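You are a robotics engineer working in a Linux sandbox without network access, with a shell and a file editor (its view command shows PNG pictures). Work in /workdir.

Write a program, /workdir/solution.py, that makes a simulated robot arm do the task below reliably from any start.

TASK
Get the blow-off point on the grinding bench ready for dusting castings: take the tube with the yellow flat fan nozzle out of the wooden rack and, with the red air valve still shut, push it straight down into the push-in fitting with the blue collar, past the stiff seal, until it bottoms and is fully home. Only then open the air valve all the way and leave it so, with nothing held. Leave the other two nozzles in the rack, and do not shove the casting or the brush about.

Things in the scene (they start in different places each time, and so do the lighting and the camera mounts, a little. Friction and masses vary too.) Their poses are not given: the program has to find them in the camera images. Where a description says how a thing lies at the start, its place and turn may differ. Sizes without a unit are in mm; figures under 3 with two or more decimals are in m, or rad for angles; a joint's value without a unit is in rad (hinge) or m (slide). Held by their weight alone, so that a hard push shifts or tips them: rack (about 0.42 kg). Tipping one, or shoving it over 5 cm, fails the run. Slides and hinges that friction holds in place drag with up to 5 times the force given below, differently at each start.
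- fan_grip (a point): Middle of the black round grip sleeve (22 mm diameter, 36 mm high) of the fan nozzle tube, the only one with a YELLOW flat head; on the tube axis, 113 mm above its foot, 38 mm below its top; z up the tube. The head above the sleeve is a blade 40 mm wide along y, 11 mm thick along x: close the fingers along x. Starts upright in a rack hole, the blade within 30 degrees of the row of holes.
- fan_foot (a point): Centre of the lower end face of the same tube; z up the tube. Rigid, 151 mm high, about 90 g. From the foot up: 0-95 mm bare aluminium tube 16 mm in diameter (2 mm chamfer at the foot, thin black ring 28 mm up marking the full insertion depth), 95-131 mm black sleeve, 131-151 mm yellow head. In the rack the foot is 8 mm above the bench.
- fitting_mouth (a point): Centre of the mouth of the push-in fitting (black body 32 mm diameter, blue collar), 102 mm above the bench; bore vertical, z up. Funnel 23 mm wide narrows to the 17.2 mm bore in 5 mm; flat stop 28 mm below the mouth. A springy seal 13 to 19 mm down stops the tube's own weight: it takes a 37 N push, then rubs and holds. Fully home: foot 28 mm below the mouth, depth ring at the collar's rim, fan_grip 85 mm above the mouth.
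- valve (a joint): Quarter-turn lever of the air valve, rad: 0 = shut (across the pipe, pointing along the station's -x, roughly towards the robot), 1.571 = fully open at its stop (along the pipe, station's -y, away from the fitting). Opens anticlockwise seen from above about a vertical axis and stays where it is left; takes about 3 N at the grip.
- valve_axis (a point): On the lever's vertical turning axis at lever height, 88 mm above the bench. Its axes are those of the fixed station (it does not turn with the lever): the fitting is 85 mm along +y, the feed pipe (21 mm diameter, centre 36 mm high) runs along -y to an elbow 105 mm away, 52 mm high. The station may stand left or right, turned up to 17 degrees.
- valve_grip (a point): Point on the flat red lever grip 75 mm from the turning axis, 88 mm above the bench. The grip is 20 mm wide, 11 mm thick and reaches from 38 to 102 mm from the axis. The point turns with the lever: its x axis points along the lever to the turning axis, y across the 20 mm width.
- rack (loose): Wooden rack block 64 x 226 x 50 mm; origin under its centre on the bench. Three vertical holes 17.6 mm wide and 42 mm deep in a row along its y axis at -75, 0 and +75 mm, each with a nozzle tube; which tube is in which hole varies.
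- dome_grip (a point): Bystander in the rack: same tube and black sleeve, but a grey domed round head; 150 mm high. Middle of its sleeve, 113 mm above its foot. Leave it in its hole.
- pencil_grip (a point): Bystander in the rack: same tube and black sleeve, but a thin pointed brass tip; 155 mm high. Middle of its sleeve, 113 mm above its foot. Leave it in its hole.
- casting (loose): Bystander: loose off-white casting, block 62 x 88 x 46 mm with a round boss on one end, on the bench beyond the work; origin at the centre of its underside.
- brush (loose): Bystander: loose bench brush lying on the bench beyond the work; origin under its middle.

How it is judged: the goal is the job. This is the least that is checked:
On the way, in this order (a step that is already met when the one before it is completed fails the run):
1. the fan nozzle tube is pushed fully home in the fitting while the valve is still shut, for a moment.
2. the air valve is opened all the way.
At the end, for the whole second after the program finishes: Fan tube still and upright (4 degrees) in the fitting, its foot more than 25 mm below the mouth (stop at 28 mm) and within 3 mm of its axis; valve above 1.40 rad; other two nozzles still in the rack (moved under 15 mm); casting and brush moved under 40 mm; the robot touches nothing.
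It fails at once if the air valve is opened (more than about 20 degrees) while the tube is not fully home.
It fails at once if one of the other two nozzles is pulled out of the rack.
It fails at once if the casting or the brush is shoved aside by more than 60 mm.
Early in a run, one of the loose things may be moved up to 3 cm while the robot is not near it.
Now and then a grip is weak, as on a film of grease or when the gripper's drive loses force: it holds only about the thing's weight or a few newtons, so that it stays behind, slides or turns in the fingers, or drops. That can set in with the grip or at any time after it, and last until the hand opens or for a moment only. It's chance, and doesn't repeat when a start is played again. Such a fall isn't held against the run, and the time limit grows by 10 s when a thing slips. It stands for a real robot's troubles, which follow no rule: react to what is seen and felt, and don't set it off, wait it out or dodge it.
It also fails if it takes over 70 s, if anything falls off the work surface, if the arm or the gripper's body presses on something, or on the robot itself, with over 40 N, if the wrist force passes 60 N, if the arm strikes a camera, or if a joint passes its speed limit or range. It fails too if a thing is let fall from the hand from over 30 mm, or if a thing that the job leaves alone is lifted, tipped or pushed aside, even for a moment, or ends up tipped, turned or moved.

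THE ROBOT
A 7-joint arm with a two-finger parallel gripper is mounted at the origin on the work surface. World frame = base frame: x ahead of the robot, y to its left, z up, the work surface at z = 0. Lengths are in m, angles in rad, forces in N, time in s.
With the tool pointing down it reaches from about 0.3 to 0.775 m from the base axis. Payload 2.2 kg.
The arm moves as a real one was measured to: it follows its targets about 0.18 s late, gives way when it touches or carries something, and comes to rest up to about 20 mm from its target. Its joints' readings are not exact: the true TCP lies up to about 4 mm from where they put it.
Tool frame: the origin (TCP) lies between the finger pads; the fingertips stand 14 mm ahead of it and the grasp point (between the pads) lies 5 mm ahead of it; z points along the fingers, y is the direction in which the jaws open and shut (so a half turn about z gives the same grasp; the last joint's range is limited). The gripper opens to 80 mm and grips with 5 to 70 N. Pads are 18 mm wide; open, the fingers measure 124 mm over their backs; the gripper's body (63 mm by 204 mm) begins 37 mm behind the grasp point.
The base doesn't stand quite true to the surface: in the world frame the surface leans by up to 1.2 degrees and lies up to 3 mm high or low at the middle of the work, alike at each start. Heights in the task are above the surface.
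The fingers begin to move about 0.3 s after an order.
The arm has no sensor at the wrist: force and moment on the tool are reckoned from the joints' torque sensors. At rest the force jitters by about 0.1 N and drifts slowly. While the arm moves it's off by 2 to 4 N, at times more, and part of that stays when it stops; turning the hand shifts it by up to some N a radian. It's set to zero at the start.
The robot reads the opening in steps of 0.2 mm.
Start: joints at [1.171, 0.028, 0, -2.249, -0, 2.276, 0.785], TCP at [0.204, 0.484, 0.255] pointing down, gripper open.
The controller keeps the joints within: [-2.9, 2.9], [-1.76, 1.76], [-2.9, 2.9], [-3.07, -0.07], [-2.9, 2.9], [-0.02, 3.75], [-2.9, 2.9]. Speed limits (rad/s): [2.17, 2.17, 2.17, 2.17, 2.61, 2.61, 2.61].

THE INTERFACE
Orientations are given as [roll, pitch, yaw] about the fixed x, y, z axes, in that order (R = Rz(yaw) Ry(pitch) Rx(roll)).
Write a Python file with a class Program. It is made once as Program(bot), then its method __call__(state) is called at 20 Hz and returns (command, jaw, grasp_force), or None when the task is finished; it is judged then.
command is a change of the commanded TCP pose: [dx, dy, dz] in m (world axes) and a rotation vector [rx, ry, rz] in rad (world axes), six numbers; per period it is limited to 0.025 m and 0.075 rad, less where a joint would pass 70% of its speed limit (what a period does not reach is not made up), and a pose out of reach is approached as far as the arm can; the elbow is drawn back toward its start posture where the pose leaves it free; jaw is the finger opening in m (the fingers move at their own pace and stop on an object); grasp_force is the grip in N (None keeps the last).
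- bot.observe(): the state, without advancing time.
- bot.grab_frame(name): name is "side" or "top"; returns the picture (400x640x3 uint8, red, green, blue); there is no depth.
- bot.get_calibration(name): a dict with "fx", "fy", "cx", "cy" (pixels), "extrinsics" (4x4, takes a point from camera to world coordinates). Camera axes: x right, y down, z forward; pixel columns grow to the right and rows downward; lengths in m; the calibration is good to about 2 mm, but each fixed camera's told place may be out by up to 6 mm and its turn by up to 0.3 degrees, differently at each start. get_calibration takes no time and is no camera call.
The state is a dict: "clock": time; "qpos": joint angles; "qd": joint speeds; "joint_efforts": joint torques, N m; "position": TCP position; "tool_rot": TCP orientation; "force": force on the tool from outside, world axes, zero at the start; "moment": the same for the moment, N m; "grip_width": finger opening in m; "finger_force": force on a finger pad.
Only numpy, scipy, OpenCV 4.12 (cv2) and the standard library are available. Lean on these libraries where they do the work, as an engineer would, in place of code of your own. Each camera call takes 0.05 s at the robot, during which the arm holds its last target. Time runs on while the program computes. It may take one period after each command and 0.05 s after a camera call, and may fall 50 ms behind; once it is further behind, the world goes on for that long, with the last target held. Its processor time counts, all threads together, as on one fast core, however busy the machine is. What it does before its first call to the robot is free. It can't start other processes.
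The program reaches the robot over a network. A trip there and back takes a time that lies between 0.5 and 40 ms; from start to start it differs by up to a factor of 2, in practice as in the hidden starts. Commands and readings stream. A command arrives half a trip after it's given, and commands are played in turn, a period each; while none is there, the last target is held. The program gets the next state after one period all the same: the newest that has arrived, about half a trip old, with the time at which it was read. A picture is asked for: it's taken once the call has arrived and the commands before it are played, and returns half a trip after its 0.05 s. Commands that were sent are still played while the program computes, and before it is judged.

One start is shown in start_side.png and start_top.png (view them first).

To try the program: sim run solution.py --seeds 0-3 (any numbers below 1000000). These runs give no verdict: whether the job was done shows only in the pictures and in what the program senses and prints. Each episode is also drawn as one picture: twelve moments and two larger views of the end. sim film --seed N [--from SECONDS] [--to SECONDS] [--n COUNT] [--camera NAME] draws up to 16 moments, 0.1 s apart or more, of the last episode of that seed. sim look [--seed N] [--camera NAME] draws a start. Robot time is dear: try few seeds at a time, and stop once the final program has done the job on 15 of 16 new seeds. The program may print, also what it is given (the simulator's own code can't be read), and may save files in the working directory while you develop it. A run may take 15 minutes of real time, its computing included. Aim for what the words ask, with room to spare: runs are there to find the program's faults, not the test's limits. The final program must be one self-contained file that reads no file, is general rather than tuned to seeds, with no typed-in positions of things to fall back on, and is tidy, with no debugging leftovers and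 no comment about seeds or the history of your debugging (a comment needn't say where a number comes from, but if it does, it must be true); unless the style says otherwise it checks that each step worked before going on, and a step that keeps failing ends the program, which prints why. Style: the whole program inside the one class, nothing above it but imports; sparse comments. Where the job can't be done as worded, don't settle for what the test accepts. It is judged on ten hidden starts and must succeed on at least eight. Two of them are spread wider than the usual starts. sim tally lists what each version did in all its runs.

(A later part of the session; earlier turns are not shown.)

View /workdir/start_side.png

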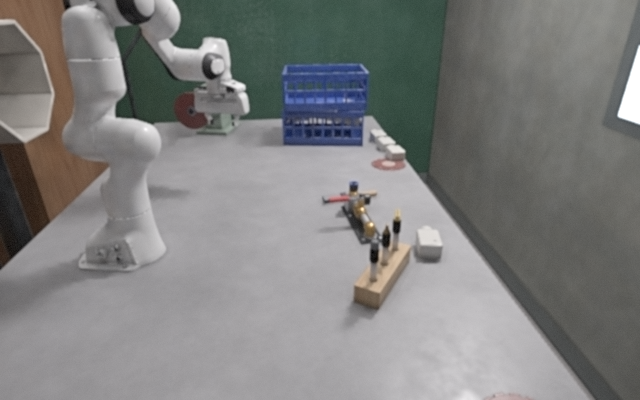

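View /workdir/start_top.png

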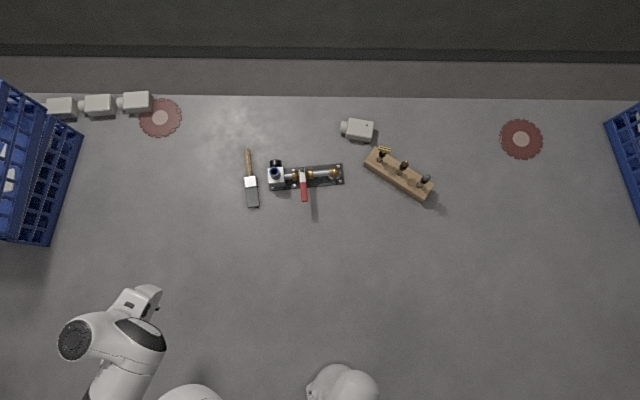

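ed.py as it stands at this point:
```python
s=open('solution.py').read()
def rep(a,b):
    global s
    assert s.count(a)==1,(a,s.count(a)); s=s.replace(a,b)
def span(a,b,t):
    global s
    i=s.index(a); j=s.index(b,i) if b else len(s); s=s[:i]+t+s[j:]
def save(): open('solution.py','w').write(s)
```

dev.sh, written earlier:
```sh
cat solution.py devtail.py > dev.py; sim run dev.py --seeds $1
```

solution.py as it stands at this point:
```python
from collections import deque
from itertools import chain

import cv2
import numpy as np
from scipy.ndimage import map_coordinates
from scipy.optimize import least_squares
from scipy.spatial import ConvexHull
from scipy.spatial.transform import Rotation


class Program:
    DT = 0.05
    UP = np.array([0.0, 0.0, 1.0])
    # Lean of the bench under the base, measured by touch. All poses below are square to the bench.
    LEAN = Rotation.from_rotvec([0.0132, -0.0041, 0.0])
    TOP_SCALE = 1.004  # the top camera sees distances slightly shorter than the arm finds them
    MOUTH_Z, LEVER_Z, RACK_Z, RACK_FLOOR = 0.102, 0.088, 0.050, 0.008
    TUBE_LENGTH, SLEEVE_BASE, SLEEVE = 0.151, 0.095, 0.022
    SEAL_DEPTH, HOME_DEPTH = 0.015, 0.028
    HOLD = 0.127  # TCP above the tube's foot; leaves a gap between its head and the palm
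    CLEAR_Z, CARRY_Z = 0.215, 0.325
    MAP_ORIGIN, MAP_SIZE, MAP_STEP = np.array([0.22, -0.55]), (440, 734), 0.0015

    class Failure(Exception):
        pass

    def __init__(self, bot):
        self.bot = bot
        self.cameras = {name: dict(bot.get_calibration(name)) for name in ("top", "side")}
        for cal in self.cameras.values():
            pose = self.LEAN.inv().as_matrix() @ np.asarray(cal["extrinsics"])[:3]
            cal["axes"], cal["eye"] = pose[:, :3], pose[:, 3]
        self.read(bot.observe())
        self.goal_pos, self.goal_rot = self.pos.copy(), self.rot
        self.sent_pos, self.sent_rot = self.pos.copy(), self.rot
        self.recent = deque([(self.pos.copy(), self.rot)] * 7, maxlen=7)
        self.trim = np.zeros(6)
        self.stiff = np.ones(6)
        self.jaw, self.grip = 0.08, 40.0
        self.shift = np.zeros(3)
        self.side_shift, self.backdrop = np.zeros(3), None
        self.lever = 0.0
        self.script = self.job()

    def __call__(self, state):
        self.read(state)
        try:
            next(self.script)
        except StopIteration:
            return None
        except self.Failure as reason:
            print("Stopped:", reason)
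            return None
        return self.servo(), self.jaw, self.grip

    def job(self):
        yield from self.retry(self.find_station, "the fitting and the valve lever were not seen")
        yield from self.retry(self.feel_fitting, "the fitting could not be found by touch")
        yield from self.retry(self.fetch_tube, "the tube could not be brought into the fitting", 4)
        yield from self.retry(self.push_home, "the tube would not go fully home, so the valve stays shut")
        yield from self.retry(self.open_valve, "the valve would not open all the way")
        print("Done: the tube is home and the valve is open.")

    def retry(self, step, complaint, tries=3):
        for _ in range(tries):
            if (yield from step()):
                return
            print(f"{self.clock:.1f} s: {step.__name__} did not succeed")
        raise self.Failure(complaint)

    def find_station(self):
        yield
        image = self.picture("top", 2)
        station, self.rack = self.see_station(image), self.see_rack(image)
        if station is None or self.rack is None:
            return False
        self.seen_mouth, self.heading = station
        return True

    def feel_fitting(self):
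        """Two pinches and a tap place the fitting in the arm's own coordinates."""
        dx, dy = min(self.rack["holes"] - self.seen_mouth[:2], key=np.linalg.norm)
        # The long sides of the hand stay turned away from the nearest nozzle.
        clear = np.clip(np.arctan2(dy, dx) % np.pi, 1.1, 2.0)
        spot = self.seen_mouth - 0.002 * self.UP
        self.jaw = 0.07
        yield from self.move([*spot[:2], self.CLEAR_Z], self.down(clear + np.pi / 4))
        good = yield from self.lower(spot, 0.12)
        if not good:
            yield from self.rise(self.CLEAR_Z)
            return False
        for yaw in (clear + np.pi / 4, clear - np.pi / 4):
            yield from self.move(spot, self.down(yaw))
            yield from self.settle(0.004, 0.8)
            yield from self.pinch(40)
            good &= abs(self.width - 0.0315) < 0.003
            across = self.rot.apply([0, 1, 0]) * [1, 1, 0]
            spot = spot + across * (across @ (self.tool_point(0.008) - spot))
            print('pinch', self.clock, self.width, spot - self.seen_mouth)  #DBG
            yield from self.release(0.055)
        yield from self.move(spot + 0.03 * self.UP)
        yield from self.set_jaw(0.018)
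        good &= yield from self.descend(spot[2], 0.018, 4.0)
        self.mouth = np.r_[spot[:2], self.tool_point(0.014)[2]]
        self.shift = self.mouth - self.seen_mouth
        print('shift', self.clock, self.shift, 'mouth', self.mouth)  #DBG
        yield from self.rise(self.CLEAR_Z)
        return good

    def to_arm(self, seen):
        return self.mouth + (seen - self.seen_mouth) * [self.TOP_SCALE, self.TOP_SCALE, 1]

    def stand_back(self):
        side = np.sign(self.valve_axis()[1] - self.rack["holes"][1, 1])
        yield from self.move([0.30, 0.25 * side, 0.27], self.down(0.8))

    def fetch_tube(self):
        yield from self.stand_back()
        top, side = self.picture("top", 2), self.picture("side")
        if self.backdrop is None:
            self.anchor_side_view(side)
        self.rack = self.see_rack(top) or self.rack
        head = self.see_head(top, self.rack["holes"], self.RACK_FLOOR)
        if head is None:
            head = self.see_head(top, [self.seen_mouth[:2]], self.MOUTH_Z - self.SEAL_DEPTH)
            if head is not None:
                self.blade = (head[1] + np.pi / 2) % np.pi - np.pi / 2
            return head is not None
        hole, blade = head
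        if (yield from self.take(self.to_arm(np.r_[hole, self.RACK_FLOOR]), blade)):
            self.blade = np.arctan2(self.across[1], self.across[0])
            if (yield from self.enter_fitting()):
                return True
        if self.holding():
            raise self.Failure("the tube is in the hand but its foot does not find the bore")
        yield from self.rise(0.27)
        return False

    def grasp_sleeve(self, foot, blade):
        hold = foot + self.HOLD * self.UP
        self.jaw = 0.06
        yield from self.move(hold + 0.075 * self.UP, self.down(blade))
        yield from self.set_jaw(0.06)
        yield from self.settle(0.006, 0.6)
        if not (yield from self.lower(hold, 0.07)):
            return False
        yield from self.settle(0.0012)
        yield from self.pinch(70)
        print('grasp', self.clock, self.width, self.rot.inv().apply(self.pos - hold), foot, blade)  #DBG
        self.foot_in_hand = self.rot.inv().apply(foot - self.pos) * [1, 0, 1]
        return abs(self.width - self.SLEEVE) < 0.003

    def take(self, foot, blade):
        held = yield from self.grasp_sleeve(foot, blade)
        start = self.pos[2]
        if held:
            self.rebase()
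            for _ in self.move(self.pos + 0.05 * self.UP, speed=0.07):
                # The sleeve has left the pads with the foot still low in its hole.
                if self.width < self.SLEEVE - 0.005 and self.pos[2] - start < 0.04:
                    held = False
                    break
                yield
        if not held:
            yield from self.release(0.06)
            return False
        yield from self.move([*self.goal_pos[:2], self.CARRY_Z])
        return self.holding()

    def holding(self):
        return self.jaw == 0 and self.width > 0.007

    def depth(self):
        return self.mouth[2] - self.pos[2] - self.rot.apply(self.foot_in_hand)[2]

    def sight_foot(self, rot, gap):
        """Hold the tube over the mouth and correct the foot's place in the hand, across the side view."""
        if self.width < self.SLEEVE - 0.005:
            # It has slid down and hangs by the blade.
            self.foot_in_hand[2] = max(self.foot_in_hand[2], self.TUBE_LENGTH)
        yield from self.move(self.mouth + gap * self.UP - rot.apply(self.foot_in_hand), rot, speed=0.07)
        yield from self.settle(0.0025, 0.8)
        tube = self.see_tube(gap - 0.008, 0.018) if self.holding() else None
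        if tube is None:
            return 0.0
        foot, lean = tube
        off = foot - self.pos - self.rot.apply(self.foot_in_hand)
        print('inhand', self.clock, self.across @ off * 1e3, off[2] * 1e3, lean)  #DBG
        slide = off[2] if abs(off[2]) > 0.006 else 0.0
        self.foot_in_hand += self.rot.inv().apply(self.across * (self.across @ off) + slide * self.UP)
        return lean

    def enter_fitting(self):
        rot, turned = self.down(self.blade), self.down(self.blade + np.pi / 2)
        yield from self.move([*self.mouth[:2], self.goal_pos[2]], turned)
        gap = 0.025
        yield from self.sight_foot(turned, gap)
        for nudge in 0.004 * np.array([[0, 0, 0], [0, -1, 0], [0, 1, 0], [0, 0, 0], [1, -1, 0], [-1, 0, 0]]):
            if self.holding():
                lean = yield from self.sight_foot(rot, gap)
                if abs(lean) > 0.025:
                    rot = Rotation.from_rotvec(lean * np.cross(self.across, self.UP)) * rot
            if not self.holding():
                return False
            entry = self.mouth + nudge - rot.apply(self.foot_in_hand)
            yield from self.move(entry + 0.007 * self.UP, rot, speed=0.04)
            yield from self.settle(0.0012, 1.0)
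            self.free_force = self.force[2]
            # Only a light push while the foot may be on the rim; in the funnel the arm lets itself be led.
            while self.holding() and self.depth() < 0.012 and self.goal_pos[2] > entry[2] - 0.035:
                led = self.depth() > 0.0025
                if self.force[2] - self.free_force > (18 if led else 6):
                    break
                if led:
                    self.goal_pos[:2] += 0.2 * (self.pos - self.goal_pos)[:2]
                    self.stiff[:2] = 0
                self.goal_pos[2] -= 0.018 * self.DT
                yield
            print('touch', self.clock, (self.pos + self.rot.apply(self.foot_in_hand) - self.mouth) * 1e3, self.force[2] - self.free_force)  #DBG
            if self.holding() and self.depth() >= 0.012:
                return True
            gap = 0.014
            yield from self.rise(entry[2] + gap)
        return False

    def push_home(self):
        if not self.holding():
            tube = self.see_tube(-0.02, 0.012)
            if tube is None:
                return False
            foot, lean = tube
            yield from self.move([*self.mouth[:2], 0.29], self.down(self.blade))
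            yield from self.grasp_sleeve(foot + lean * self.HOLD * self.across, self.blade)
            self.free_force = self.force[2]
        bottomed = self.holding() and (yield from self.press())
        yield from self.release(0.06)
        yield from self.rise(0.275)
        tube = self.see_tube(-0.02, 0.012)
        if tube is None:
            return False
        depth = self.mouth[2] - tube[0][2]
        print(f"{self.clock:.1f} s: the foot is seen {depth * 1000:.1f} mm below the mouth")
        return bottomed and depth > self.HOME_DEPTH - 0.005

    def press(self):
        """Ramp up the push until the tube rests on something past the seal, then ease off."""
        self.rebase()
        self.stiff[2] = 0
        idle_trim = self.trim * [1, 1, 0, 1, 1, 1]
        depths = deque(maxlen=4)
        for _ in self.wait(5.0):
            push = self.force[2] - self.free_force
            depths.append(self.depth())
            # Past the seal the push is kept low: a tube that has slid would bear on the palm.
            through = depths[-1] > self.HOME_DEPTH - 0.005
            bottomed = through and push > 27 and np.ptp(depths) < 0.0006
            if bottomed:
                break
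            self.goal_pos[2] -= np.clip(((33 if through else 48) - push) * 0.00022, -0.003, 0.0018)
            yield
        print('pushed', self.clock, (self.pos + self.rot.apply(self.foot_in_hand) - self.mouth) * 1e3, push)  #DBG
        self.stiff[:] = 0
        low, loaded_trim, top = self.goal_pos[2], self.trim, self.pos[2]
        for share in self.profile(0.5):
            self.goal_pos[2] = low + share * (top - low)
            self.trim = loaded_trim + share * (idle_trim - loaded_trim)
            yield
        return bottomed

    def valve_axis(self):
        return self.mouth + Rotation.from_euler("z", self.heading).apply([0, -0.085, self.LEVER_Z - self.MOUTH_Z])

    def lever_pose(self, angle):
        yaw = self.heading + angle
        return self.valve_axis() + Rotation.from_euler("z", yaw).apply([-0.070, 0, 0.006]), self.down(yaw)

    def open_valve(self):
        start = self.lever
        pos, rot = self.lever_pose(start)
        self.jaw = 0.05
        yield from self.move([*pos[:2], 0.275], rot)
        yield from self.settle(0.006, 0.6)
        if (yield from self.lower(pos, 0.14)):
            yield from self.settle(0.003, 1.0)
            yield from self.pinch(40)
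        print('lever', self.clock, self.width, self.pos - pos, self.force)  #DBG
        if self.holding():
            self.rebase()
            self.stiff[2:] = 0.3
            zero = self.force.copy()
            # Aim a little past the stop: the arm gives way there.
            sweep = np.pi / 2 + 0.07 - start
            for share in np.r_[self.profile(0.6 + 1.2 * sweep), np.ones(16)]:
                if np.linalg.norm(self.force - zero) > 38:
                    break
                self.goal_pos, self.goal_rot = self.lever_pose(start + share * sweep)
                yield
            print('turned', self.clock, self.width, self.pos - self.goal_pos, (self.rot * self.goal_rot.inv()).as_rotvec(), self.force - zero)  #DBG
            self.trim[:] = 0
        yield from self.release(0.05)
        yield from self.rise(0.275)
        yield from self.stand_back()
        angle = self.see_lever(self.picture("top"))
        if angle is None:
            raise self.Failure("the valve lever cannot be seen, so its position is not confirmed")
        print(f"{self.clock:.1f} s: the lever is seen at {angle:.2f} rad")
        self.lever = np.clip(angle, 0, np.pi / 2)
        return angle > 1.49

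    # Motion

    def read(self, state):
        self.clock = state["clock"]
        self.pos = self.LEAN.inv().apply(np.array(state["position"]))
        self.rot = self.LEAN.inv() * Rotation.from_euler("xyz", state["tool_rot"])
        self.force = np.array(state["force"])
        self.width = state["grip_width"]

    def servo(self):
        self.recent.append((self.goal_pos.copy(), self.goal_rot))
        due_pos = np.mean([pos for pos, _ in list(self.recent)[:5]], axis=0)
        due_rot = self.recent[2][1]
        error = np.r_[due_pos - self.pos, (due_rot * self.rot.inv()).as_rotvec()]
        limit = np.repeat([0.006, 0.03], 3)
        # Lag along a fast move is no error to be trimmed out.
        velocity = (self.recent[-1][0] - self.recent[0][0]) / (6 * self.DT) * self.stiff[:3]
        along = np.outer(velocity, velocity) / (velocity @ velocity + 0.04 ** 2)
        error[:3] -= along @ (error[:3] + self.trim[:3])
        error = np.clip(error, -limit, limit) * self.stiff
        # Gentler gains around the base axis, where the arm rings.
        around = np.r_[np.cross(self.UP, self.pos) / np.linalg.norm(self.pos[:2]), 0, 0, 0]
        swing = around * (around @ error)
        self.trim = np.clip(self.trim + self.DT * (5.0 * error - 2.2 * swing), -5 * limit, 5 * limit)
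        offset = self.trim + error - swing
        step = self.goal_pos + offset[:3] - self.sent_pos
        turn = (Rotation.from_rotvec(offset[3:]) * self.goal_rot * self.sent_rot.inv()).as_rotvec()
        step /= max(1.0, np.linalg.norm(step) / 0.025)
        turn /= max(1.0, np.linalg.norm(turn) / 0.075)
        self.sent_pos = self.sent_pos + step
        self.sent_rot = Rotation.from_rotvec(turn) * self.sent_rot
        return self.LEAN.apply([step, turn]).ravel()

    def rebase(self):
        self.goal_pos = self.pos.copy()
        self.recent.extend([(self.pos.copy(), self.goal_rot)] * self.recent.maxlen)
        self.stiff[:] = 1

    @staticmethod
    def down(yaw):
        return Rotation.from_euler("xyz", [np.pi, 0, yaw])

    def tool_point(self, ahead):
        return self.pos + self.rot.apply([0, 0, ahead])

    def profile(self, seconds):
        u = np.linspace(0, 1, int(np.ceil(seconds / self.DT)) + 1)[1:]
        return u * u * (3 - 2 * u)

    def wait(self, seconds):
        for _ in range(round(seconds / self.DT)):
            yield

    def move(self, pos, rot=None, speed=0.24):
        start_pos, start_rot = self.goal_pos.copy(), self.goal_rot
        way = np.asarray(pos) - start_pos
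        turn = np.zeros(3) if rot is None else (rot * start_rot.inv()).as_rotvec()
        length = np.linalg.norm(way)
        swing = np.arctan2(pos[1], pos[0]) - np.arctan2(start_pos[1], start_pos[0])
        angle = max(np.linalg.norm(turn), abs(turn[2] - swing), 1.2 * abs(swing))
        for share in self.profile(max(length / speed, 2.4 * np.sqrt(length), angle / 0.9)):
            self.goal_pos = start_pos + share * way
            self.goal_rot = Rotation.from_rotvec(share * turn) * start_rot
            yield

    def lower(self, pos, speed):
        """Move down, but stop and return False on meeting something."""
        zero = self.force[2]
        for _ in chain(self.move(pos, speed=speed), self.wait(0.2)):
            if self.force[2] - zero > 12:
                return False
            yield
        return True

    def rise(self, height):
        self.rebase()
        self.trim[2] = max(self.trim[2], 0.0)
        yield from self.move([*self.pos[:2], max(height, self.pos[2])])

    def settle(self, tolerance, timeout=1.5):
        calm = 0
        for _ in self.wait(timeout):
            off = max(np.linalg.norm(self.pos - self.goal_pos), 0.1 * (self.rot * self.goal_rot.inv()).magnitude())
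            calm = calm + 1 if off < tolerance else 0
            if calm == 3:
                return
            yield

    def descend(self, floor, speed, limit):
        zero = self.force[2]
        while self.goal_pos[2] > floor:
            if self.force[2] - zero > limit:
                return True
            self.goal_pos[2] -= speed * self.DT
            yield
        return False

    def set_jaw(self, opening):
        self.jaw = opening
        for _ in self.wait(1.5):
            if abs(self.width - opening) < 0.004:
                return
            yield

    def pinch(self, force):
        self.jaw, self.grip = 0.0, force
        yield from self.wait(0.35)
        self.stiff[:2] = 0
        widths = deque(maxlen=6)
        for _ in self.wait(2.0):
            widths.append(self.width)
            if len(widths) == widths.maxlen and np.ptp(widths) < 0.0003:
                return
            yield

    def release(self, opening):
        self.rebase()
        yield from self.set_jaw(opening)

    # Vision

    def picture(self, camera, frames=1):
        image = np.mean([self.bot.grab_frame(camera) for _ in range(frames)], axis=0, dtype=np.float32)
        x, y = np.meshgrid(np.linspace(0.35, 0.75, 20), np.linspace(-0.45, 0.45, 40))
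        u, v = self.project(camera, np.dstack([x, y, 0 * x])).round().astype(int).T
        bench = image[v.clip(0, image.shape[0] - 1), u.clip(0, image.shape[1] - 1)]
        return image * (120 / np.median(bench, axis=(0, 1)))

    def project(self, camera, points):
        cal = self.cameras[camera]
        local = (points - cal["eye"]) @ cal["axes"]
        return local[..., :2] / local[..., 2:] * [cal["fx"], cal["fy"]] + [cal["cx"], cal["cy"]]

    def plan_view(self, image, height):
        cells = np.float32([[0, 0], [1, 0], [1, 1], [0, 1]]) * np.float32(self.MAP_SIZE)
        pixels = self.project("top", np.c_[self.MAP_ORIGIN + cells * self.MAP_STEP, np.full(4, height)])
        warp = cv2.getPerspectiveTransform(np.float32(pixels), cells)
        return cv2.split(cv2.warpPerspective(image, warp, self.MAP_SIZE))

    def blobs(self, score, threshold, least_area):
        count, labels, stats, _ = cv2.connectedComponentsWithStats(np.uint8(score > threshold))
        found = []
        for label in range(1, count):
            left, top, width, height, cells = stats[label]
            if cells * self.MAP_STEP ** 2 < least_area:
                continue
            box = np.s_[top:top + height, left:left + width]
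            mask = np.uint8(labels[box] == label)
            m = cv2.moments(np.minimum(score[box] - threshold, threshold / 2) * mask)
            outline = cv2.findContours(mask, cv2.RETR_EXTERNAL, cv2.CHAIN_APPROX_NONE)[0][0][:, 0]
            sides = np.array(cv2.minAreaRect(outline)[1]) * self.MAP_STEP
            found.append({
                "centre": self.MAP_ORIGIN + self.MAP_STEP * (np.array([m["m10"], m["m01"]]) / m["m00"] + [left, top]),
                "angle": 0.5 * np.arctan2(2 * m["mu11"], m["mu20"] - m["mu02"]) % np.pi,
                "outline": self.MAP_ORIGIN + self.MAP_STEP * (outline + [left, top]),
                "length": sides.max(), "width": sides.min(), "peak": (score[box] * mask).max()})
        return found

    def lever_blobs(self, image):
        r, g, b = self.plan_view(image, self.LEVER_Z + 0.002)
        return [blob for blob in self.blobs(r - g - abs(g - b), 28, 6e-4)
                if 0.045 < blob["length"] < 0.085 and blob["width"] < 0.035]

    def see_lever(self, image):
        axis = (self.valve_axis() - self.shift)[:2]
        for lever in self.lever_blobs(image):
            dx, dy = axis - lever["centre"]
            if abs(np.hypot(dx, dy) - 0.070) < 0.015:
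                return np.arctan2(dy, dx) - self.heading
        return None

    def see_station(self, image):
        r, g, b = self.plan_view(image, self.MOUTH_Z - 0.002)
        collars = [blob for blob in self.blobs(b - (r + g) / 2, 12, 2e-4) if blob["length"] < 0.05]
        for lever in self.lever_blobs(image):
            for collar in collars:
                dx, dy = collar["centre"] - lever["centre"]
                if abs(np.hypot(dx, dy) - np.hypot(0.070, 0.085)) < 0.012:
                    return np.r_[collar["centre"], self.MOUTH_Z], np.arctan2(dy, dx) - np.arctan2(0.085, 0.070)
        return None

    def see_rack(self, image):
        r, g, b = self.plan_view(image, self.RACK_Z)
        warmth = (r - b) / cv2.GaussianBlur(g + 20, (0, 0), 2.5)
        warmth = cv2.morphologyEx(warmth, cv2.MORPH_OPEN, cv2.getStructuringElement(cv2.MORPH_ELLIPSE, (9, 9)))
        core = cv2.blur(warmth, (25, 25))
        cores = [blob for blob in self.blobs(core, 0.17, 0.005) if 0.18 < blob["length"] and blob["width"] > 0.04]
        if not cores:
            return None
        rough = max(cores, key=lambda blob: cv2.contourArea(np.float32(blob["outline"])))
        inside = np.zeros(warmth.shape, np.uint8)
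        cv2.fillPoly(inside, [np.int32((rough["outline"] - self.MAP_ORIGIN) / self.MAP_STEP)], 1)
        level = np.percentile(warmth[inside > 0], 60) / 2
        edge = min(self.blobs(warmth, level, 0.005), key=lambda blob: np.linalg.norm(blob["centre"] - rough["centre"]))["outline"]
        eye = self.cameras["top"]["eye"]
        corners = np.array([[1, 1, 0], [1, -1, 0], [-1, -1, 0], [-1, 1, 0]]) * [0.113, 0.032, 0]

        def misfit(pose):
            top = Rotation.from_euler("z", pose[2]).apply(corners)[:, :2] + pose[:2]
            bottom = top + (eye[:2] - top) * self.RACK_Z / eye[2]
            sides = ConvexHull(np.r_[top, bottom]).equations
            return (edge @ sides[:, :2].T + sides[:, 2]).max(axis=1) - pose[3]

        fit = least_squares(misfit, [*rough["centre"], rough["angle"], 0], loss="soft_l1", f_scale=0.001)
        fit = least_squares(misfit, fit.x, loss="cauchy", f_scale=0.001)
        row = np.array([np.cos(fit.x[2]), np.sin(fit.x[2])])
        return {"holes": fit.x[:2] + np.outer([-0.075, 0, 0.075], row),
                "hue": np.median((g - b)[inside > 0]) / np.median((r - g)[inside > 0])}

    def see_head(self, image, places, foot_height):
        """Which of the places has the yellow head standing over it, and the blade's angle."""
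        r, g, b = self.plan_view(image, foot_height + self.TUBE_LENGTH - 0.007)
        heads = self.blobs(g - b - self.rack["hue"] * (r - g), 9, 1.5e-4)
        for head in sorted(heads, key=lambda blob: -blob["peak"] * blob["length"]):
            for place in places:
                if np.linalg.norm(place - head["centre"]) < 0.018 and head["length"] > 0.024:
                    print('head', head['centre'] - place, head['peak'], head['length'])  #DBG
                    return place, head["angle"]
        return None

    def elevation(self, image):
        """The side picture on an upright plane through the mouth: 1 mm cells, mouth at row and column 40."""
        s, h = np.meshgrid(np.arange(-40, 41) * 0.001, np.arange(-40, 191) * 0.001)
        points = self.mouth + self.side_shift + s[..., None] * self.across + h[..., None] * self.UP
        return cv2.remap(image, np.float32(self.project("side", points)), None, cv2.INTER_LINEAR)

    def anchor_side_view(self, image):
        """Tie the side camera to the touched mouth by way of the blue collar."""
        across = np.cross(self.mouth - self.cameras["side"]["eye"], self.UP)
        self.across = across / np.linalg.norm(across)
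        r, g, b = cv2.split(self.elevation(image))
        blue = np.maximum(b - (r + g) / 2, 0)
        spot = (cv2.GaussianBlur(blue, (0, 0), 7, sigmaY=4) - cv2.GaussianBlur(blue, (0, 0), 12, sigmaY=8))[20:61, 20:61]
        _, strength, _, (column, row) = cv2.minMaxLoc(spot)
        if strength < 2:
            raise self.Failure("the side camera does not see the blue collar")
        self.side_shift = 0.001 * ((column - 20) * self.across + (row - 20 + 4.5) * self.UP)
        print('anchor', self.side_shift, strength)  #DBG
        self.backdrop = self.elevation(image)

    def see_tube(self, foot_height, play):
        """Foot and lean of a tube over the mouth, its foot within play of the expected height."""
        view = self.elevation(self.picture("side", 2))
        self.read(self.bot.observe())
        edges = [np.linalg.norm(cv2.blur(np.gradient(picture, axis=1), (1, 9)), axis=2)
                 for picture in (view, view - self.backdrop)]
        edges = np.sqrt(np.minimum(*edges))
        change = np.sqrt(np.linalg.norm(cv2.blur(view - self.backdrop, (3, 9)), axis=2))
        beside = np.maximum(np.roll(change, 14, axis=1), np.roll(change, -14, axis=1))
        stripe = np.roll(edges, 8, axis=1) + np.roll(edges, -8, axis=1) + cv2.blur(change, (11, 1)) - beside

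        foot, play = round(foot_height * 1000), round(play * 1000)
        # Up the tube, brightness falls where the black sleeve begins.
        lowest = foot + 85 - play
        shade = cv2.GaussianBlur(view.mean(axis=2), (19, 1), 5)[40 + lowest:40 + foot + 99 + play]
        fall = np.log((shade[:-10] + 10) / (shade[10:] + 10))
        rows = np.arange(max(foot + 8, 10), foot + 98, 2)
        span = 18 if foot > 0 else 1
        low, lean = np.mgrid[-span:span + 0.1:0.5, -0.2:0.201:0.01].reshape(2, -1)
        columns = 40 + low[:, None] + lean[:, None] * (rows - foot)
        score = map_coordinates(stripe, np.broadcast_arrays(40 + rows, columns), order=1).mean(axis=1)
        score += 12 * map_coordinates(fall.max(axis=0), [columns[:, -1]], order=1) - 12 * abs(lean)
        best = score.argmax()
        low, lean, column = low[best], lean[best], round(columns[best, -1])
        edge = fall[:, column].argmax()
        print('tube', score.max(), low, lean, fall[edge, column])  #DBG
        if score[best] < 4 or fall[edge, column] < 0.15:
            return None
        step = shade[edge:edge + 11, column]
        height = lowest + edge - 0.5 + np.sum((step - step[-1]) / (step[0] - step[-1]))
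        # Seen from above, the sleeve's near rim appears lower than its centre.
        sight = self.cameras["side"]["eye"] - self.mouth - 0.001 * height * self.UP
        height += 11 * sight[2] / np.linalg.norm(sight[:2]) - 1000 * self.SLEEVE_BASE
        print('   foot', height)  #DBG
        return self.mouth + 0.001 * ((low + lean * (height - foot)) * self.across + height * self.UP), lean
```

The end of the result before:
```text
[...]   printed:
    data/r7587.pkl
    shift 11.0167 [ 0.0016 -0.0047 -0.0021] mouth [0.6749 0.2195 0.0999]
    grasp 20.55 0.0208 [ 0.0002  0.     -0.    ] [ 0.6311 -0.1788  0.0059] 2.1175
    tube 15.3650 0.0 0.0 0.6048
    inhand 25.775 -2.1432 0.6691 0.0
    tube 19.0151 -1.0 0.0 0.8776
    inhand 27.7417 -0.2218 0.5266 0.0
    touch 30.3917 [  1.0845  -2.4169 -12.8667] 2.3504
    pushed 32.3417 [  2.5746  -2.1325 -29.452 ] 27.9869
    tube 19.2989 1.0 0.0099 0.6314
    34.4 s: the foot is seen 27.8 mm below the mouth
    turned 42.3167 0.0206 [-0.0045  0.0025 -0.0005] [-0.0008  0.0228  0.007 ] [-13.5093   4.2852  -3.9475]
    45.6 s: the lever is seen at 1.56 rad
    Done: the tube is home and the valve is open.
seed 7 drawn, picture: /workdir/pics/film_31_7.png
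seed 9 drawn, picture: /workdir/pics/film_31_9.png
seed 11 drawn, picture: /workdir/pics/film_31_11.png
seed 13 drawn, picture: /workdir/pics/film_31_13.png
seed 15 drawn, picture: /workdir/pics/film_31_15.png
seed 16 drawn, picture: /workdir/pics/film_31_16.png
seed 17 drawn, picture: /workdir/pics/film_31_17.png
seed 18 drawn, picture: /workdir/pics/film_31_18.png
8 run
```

```bash
cd /workdir; cat > edit8.py <<'E'
from ed import *
span("    def stand_back","        hole, blade = head",'''    def stand_back(self, subject):
        """Swing the arm out of the cameras' view of the subject."""
        bearing = np.arctan2(subject[1], subject[0])
        bearing -= np.copysign(0.95, bearing)
        yield from self.move([0.39 * np.cos(bearing), 0.39 * np.sin(bearing), self.TRAVEL_Z], self.down(1.0))

    def fetch_tube(self):
        yield from self.stand_back(self.rack["holes"][1])
        image = self.picture("top", 2)
        self.rack = self.see_rack(image) or self.rack
        head = self.see_head(image, self.rack["holes"], self.RACK_FLOOR)
        if head is None:
            # It may have slipped from the hand into the bore.
            yield from self.stand_back(self.mouth)
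            head = self.see_head(self.picture("top", 2), [self.seen_mouth[:2]], self.MOUTH_Z - self.SEAL_DEPTH)
            if head is not None:
                self.blade = (head[1] + np.pi / 2) % np.pi - np.pi / 2
            return head is not None
''')
rep('''        if (yield from self.take(self.to_arm(np.r_[hole, self.RACK_FLOOR]), blade)):
''','''        foot = self.to_arm(np.r_[hole, self.RACK_FLOOR])
        yield from self.move([*foot[:2], self.CLEAR_Z], self.down(blade))
        self.anchor_side_view(self.picture("side", 2))
        if (yield from self.take(foot, blade)):
''')
rep('''        self.across = across / np.linalg.norm(across)
''','''        self.across, self.side_shift = across / np.linalg.norm(across), np.zeros(3)
''')
rep('''        self.shift = np.zeros(3)
        self.side_shift, self.backdrop = np.zeros(3), None
''','')
rep('''        self.shift = self.mouth - self.seen_mouth
''','')
rep("self.shift, 'mouth'","self.mouth - self.seen_mouth, 'mouth'")
rep("self.valve_axis() - self.shift","self.valve_axis() - self.mouth + self.seen_mouth")
rep('''        yield from self.rise(self.CLEAR_Z)
        return good''','''        yield from self.rise(self.CLEAR_Z)
        self.jaw = 0.06
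        return good''')
span("        bottomed = self.holding() and","    def press",'''        if self.holding():
            yield from self.press()
        yield from self.release(0.045)
        # A tap on the head gives the depth whether or not the tube slid in the fingers.
        flush = self.mouth[2] + self.TUBE_LENGTH + self.FINGERTIP
        head = self.pos + self.rot.apply([np.clip(self.foot_in_hand[0], -0.004, 0.004), 0, 0])
        yield from self.rise(flush - 0.005)
        self.goal_pos[:2] = head[:2]
        yield from self.set_jaw(0.001)
        touched = yield from self.descend(flush - self.HOME_DEPTH - 0.014, 0.02, 4.0)
        depth = flush - self.pos[2]
        print(f"{self.clock:.1f} s: the foot is felt {depth * 1000:.1f} mm below the mouth")
        yield from self.rise(self.TRAVEL_Z)
        return touched and abs(depth - self.HOME_DEPTH) < 0.002

''')
rep('''        yield from self.release(0.045)
        # A tap on the head gives the depth whether or not the tube slid in the fingers.
        flush = self.mouth[2] + self.TUBE_LENGTH + self.FINGERTIP
        head = self.pos + self.rot.apply([np.clip(self.foot_in_hand[0], -0.004, 0.004), 0, 0])
''','''        head = self.pos.copy()
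        yield from self.release(0.045)
        # A tap on the head gives the depth whether or not the tube slid in the fingers.
        flush = self.mouth[2] + self.TUBE_LENGTH + self.FINGERTIP
''')
rep('''            bottomed = through and push > 27 and np.ptp(depths) < 0.0006
            if bottomed:
''','''            if through and push > 27 and np.ptp(depths) < 0.0006:
''')
rep('''        return bottomed
''','')
rep("self.tool_point(0.014)","self.tool_point(self.FINGERTIP)")
rep("    CLEAR_Z, CARRY_Z = 0.215, 0.325\n","    FINGERTIP = 0.014\n    CLEAR_Z, TRAVEL_Z, CARRY_Z = 0.215, 0.275, 0.325\n")
rep("self.rise(0.27)","self.rise(self.TRAVEL_Z)"); rep("self.rise(0.275)","self.rise(self.TRAVEL_Z)"); rep("pos[:2], 0.275]","pos[:2], self.TRAVEL_Z]")
rep("            yield from self.move([*self.mouth[:2], 0.29], self.down(self.blade))\n","")
rep("self.stand_back()","self.stand_back(self.valve_axis())")
save()
E
python3 edit8.py; sh dev.sh 7,11,19,20,21,22 | grep -v "^    tube"
cat > t7.py <<'E'
import pickle,glob,numpy as np,cv2
o=[]
for f in sorted(glob.glob('data/r????.pkl')):
    d=pickle.load(open(f,'rb')); t=[x[2].mean(2)[90:270,180:470] for x in d['frames'] if x[0]=='top']
    if len(t)>=5: o.append(np.dstack([t[0],t[2],t[-1]]))
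while len(o)%6:o.append(o[0]*0)
cv2.imwrite('z.png',np.vstack([np.hstack(o[i:i+6]) for i in range(0,len(o),6)]))
E
python3 t7.py
```

View /workdir/z.png

```text
seed 7: stopped at 10.07 s: the program stopped with an error, or used up its computing time (10.07 s)
  peaks (forces smoothed over 0.04 s; joint_speed as a share of its limit): {'wrist_N': 8.48, 'joint_speed': 0.52}
  printed:
    Traceback (most recent call last):
      File "/workdir/dev.py", line 614, in __call__
        if r is None or len(s._log) % 200 == 0 or np.linalg.norm(st['force']) > 54: s._save()
                                                                                    ~~~~~~~^^
      File "/workdir/dev.py", line 608, in _save
        def _save(s): _pk.dump(dict(log=s._log, frames=s._frames, cal=s.cameras, mouth=getattr(s,'mouth',None), shift=s.shift, heading=getattr(s,'heading',None)), open(s._name, 'wb'))
                                                                                                                      ^^^^^^^
    AttributeError: 'Program' object has no attribute 'shift'. Did you mean: 'stiff'?
    data/r1537.pkl
seed 11: stopped at 10.07 s: the program stopped with an error, or used up its computing time (10.07 s)
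  peaks (forces smoothed over 0.04 s; joint_speed as a share of its limit): {'wrist_N': 11.95, 'joint_speed': 0.58}
  printed:
    Traceback (most recent call last):
      File "/workdir/dev.py", line 614, in __call__
        if r is None or len(s._log) % 200 == 0 or np.linalg.norm(st['force']) > 54: s._save()
                                                                                    ~~~~~~~^^
      File "/workdir/dev.py", line 608, in _save
        def _save(s): _pk.dump(dict(log=s._log, frames=s._frames, cal=s.cameras, mouth=getattr(s,'mouth',None), shift=s.shift, heading=getattr(s,'heading',None)), open(s._name, 'wb'))
                                                                                                                      ^^^^^^^
    AttributeError: 'Program' object has no attribute 'shift'. Did you mean: 'stiff'?
    data/r1092.pkl
seed 19: stopped at 10.07 s: the program stopped with an error, or used up its computing time (10.07 s)
  peaks (forces smoothed over 0.04 s; joint_speed as a share of its limit): {'wrist_N': 10.49, 'joint_speed': 0.54}
  printed:
    Traceback (most recent call last):
      File "/workdir/dev.py", line 614, in __call__
        if r is None or len(s._log) % 200 == 0 or np.linalg.norm(st['force']) > 54: s._save()
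                                                                                    ~~~~~~~^^
      File "/workdir/dev.py", line 608, in _save
        def _save(s): _pk.dump(dict(log=s._log, frames=s._frames, cal=s.cameras, mouth=getattr(s,'mouth',None), shift=s.shift, heading=getattr(s,'heading',None)), open(s._name, 'wb'))
                                                                                                                      ^^^^^^^
    AttributeError: 'Program' object has no attribute 'shift'. Did you mean: 'stiff'?
    data/r8004.pkl
seed 20: stopped at 10.07 s: the program stopped with an error, or used up its computing time (10.07 s)
  peaks (forces smoothed over 0.04 s; joint_speed as a share of its limit): {'wrist_N': 7.32, 'joint_speed': 0.53}
  printed:
    Traceback (most recent call last):
      File "/workdir/dev.py", line 614, in __call__
        if r is None or len(s._log) % 200 == 0 or np.linalg.norm(st['force']) > 54: s._save()
                                                                                    ~~~~~~~^^
      File "/workdir/dev.py", line 608, in _save
        def _save(s): _pk.dump(dict(log=s._log, frames=s._frames, cal=s.cameras, mouth=getattr(s,'mouth',None), shift=s.shift, heading=getattr(s,'heading',None)), open(s._name, 'wb'))
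                                                                                                                      ^^^^^^^
    AttributeError: 'Program' object has no attribute 'shift'. Did you mean: 'stiff'?
    data/r3906.pkl
seed 21: stopped at 10.07 s: the program stopped with an error, or used up its computing time (10.07 s)
  peaks (forces smoothed over 0.04 s; joint_speed as a share of its limit): {'wrist_N': 8.46, 'joint_speed': 0.54}
  printed:
    Traceback (most recent call last):
      File "/workdir/dev.py", line 614, in __call__
        if r is None or len(s._log) % 200 == 0 or np.linalg.norm(st['force']) > 54: s._save()
                                                                                    ~~~~~~~^^
      File "/workdir/dev.py", line 608, in _save
        def _save(s): _pk.dump(dict(log=s._log, frames=s._frames, cal=s.cameras, mouth=getattr(s,'mouth',None), shift=s.shift, heading=getattr(s,'heading',None)), open(s._name, 'wb'))
                                                                                                                      ^^^^^^^
    AttributeError: 'Program' object has no attribute 'shift'. Did you mean: 'stiff'?
    data/r7654.pkl
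seed 22: stopped at 10.07 s: the program stopped with an error, or used up its computing time (10.07 s)
  peaks (forces smoothed over 0.04 s; joint_speed as a share of its limit): {'wrist_N': 6.77, 'joint_speed': 0.56}
  printed:
    Traceback (most recent call last):
      File "/workdir/dev.py", line 614, in __call__
        if r is None or len(s._log) % 200 == 0 or np.linalg.norm(st['force']) > 54: s._save()
                                                                                    ~~~~~~~^^
      File "/workdir/dev.py", line 608, in _save
        def _save(s): _pk.dump(dict(log=s._log, frames=s._frames, cal=s.cameras, mouth=getattr(s,'mouth',None), shift=s.shift, heading=getattr(s,'heading',None)), open(s._name, 'wb'))
                                                                                                                      ^^^^^^^
    AttributeError: 'Program' object has no attribute 'shift'. Did you mean: 'stiff'?
    data/r4850.pkl
seed 7 drawn, picture: /workdir/pics/film_37_7.png
seed 11 drawn, picture: /workdir/pics/film_37_11.png
seed 19 drawn, picture: /workdir/pics/film_37_19.png
seed 20 drawn, picture: /workdir/pics/film_37_20.png
seed 21 drawn, picture: /workdir/pics/film_37_21.png
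seed 22 drawn, picture: /workdir/pics/film_37_22.png
6 run
Traceback (most recent call last):
  File "/workdir/t7.py", line 4, in <module>
    d=pickle.load(open(f,'rb')); t=[x[2].mean(2)[90:270,180:470] for x in d['frames'] if x[0]=='top']
EOFError: Ran out of input
```

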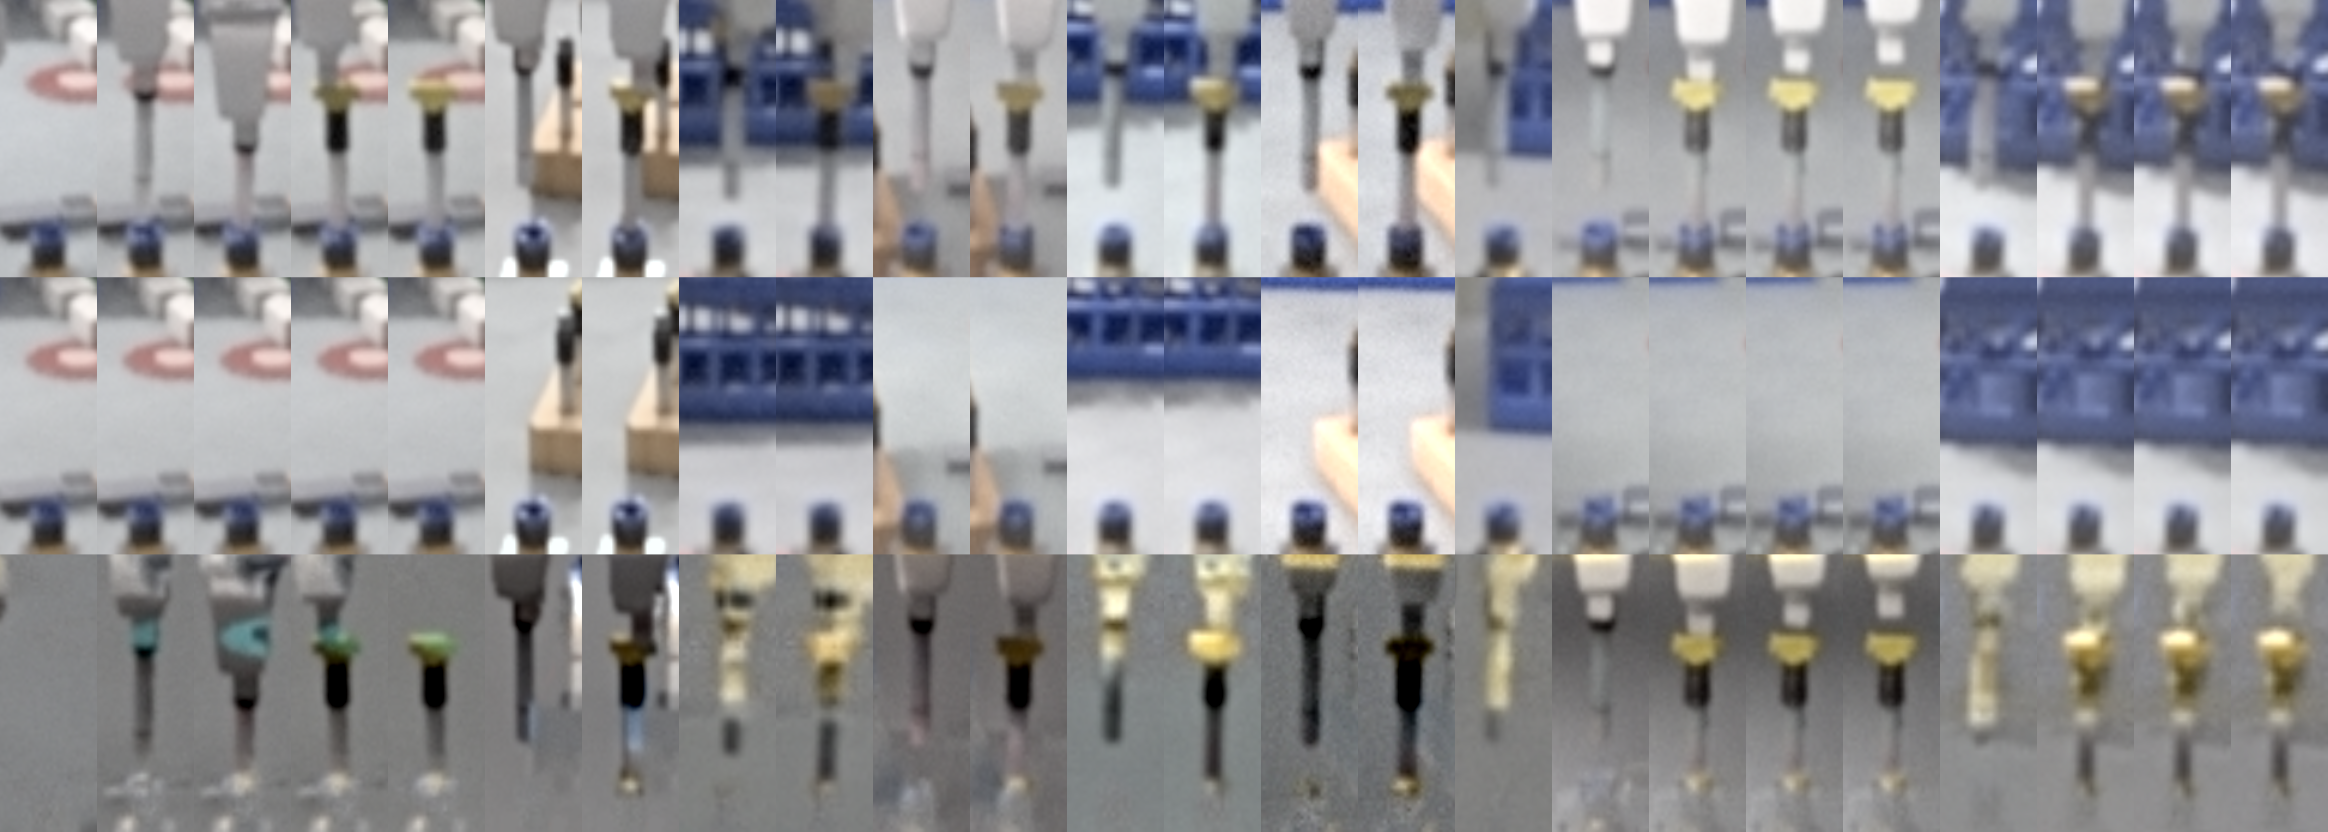

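```bash
cd /workdir; sed -i 's/shift=s.shift, //' devtail.py; cat > edit9.py <<'E'
from ed import *
rep('''        foot = self.to_arm(np.r_[hole, self.RACK_FLOOR])
        yield from self.move([*foot[:2], self.CLEAR_Z], self.down(blade))
        self.anchor_side_view(self.picture("side", 2))
        if (yield from self.take(foot, blade)):
''','''        if (yield from self.take(self.to_arm(np.r_[hole, self.RACK_FLOOR]), blade)):
''')
rep('''        yield from self.retry(self.feel_fitting, "the fitting could not be found by touch")
''','''        empty_fitting = self.picture("side", 2)
        yield from self.retry(self.feel_fitting, "the fitting could not be found by touch")
        self.anchor_side_view(empty_fitting)
''')
save()
E
python3 edit9.py; sh dev.sh 7,11 | grep -v "^    tube"; find data -size 0 -delete; python3 t7.py
```

View /workdir/z.png

```text
seed 7: ran (49.35 s)
  peaks (forces smoothed over 0.04 s; joint_speed as a share of its limit): {'wrist_N': 24.39, 'joint_speed': 0.52}
  printed:
    data/r1537.pkl
    shift 10.95 [ 0.0043  0.0007 -0.002 ] mouth [0.427  0.4137 0.1   ]
    grasp 19.8833 0.0208 [ 0.      0.0001 -0.0006] [ 0.6134 -0.2699  0.006 ] 1.3755
    inhand 26.5583 -7.1766 2.1123 0.06
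    inhand 28.5333 -6.0555 -2.3105 0.0499
    touch 31.2333 [  1.0731   0.9078 -13.7156] 2.5013
    pushed 32.8833 [  2.5543   2.1113 -29.0798] 27.7407
    36.8 s: the foot is felt 27.7 mm below the mouth
    turned 44.6833 0.0208 [-0.0072  0.0041 -0.0004] [0.0024 0.0101 0.0057] [-9.1446 21.4755 -7.6216]
    48.0 s: the lever is seen at 1.55 rad
    Done: the tube is home and the valve is open.
seed 11: ran (48.93 s)
  peaks (forces smoothed over 0.04 s; joint_speed as a share of its limit): {'wrist_N': 26.84, 'joint_speed': 0.58}
  printed:
    data/r1092.pkl
    shift 11.8417 [ 0.0054 -0.0005 -0.0018] mouth [ 0.4984 -0.1909  0.1002]
    grasp 20.3667 0.0208 [ 0.0001  0.0005 -0.0001] [0.5127 0.2457 0.0062] 1.5006
    inhand 25.2417 -0.8963 -3.9188 0.0
    inhand 27.2167 -6.4965 -1.1894 0.0
    touch 30.0167 [ -1.8194   0.7591 -12.1385] 2.4976
    pushed 31.8667 [  0.6944   0.4017 -28.4664] 27.7772
    35.7 s: the foot is felt 28.1 mm below the mouth
    turned 43.7167 0.0206 [-0.0034  0.0006 -0.0004] [0.007  0.0175 0.0076] [-3.5212  1.2895  0.7694]
    47.6 s: the lever is seen at 1.59 rad
    Done: the tube is home and the valve is open.
seed 7 drawn, picture: /workdir/pics/film_39_7.png
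seed 11 drawn, picture: /workdir/pics/film_39_11.png
2 run
[ WARN:0@0.615] global loadsave.cpp:1063 imwrite_ Unsupported depth image for selected encoder is fallbacked to CV_8U.
```

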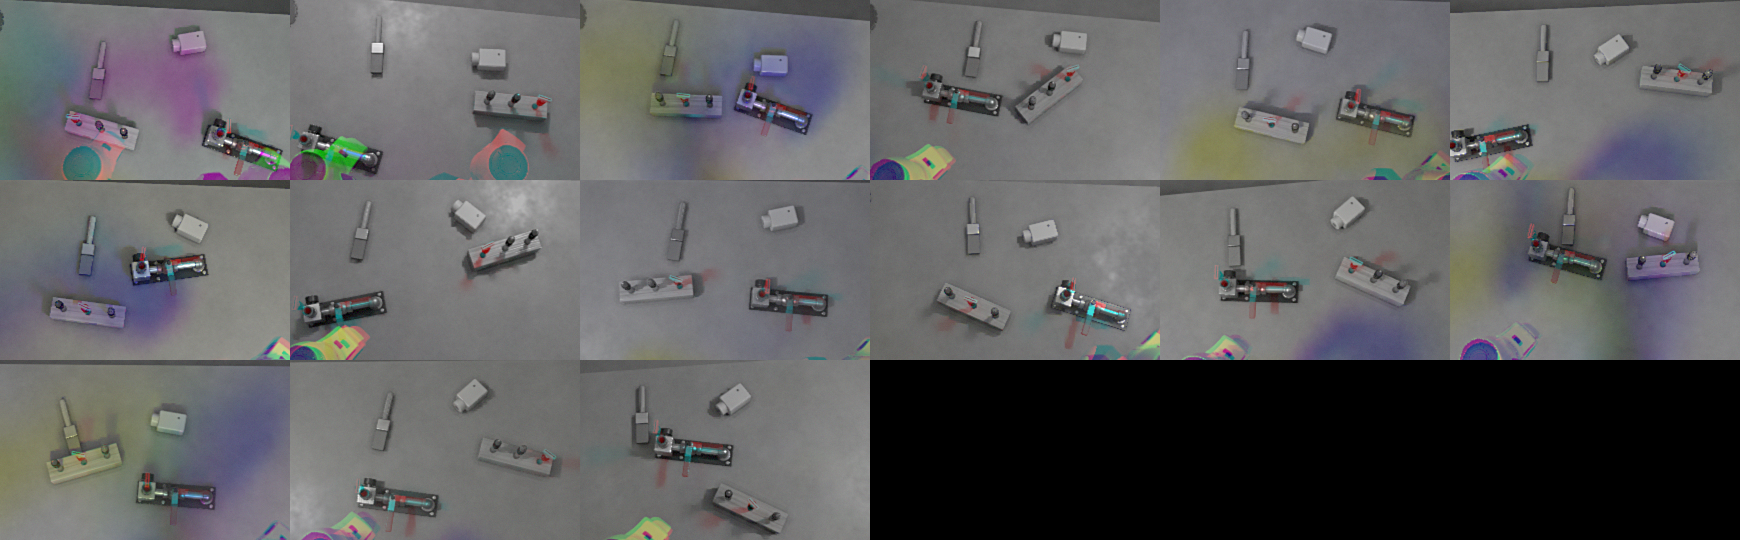

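```bash
cd /workdir; cat > exp.py <<'E'

_B2=Program
class Program(_B2):
    MODE=None
    over=None; used=()
    def __call__(s,st):
        r=super().__call__(st)
        if r and s.over and s.jaw==0 and s.over[0]<=s.clock<s.over[1]: return r[0],s.over[2],s.over[3]
        if s.jaw>0.01 and s.over and s.clock>s.over[0]: s.over=None
        return r
    def once(s,k):
        if k in s.used or k not in s.MODE: return False
        s.used+=(k,); print('INJECT',k,s.clock); return True
    def grasp_sleeve(s,*a):
        r=yield from super().grasp_sleeve(*a)
        if s.once('a'): s.over=(s.clock,s.clock+.45,.0225,5)
        return r
    def press(s):
        if s.once('b'): s.over=(s.clock,s.clock+9,.0225,5)
        return (yield from super().press())
    def lever_pose(s,a):
        if a>.5 and s.once('e'): s.over=(s.clock,s.clock+9,.06,5)
        return super().lever_pose(a)
E
for m in "a 19" "b 20" "e 21"; do set -- $m; cat solution.py devtail.py exp.py | sed "s/MODE=None/MODE='$1'/" > dev.py; sim run dev.py --seeds $2 | sed -E "s/([0-9]\.[0-9]{4})[0-9]+/\1/g" | grep -vE "pinch|anchor"; done
```

```text
seed 19: ran (55.95 s)
  peaks (forces smoothed over 0.04 s; joint_speed as a share of its limit): {'wrist_N': 25.72, 'joint_speed': 0.54}
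  printed:
    data/r8004.pkl
    shift 10.9417 [ 0.     -0.0071 -0.002 ] mouth [0.5449 0.405  0.1   ]
    head [-0.0013 -0.0022] 19.8591 0.0375
    grasp 18.5667 0.0208 [-0.      0.0007  0.0005] [ 0.6081 -0.0383  0.006 ] 1.6882
    INJECT a 18.5667
    20.3 s: fetch_tube did not succeed
    head [-0.0008 -0.0028] 18.4375 0.0375
    grasp 27.8917 0.0208 [-0.0005 -0.      0.0005] [ 0.6096 -0.0376  0.006 ] 1.7048
    tube 10.7808 -5.0 0.03 0.3828
       foot 31.2555
    inhand 32.8167 -5.5836 8.8725 0.03
    tube 12.3028 -4.0 0.0 0.6950
       foot 14.7712
    inhand 34.7917 -3.9200 -9.5641 0.0
    touch 37.2917 [  1.095   -1.1582 -12.9464] 1.1762
    pushed 39.2417 [  2.9425  -0.4225 -29.943 ] 27.1465
    43.1 s: the foot is felt 28.3 mm below the mouth
    lever 47.6417 0.0199 [ 0.0009  0.0011 -0.0009] [ 3.5752  2.5461 -4.9033]
    turned 51.0417 0.0208 [-0.0066  0.0043 -0.0009] [-0.0018  0.0117  0.0091] [-11.1606  10.6526  -0.4675]
    54.6 s: the lever is seen at 1.55 rad
    Done: the tube is home and the valve is open.
seed 19 drawn, picture: /workdir/pics/film_40_19.png
1 run
seed 20: ran (48.95 s)
  peaks (forces smoothed over 0.04 s; joint_speed as a share of its limit): {'wrist_N': 29.55, 'joint_speed': 0.64}
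  printed:
    data/r3906.pkl
    shift 10.95 [ 0.0019  0.0018 -0.002 ] mouth [0.4639 0.3385 0.1   ]
    head [-0.0023  0.0008] 30.3385 0.0448
    grasp 19.9833 0.0215 [-0.0002 -0.0005 -0.    ] [ 0.6231 -0.1771  0.006 ] 2.0263
    tube 12.3700 -1.0 0.0 0.6319
       foot 29.7566
    inhand 25.7083 -3.3999 3.7240 0.0
    tube 9.7093 -3.5 0.07 0.5329
       foot 24.3489
    inhand 27.6833 -3.2282 -0.5098 0.07
    touch 30.3833 [  0.7497   2.1345 -12.2275] 1.9807
    INJECT b 30.3833
    pushed 32.5833 [  2.407    4.3621 -36.1591] 27.7361
    36.4 s: the foot is felt 27.8 mm below the mouth
    lever 40.8833 0.0197 [ 0.0025  0.0013 -0.0014] [ 5.3757  0.8134 -1.0566]
    turned 44.2833 0.0208 [-0.0059  0.0031 -0.0012] [0.0004 0.0205 0.012 ] [-19.704   11.4897  -5.3124]
    47.6 s: the lever is seen at 1.55 rad
    Done: the tube is home and the valve is open.
seed 20 drawn, picture: /workdir/pics/film_41_20.png
1 run
seed 21: ran (58.18 s)
  peaks (forces smoothed over 0.04 s; joint_speed as a share of its limit): {'wrist_N': 26.28, 'joint_speed': 0.54}
  printed:
    data/r7654.pkl
    shift 11.3833 [-0.0041 -0.0046 -0.0019] mouth [ 0.5209 -0.0302  0.1001]
    head [0.0008 0.0003] 16.0360 0.0378
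    grasp 19.45 0.0208 [ 0.0003  0.0006 -0.0001] [0.6153 0.2996 0.0061] 1.4950
    tube 18.5399 0.0 0.0 0.8658
       foot 22.0741
    inhand 24.3667 -0.9629 -2.4503 0.0
    tube 20.5240 -6.0 0.0 0.8890
       foot 25.5447
    inhand 26.3417 -5.8276 0.2647 0.0
    touch 29.1417 [ -0.2579  -1.5545 -12.4079] 2.0598
    pushed 30.8917 [  2.2486  -1.5186 -28.6093] 27.0677
    34.7 s: the foot is felt 28.1 mm below the mouth
    lever 39.3417 0.0197 [ 0.0008 -0.0005 -0.0009] [ 3.9792 -1.6875 -1.3715]
    INJECT e 40.2917
    turned 42.7417 0.0601 [-0.0007 -0.0012  0.0022] [0.0065 0.0144 0.0202] [-10.3556  14.9293   8.3418]
    46.3 s: the lever is seen at 1.38 rad
    46.3 s: open_valve did not succeed
    lever 51.3583 0.0197 [ 0.001   0.0005 -0.0002] [0.4916 3.7397 4.3661]
    turned 53.1083 0.0202 [-0.0028  0.0013  0.    ] [ 0.0068  0.0132 -0.0178] [-9.8113  3.4064  0.8467]
    56.8 s: the lever is seen at 1.59 rad
    Done: the tube is home and the valve is open.
seed 21 drawn, picture: /workdir/pics/film_42_21.png
1 run
```

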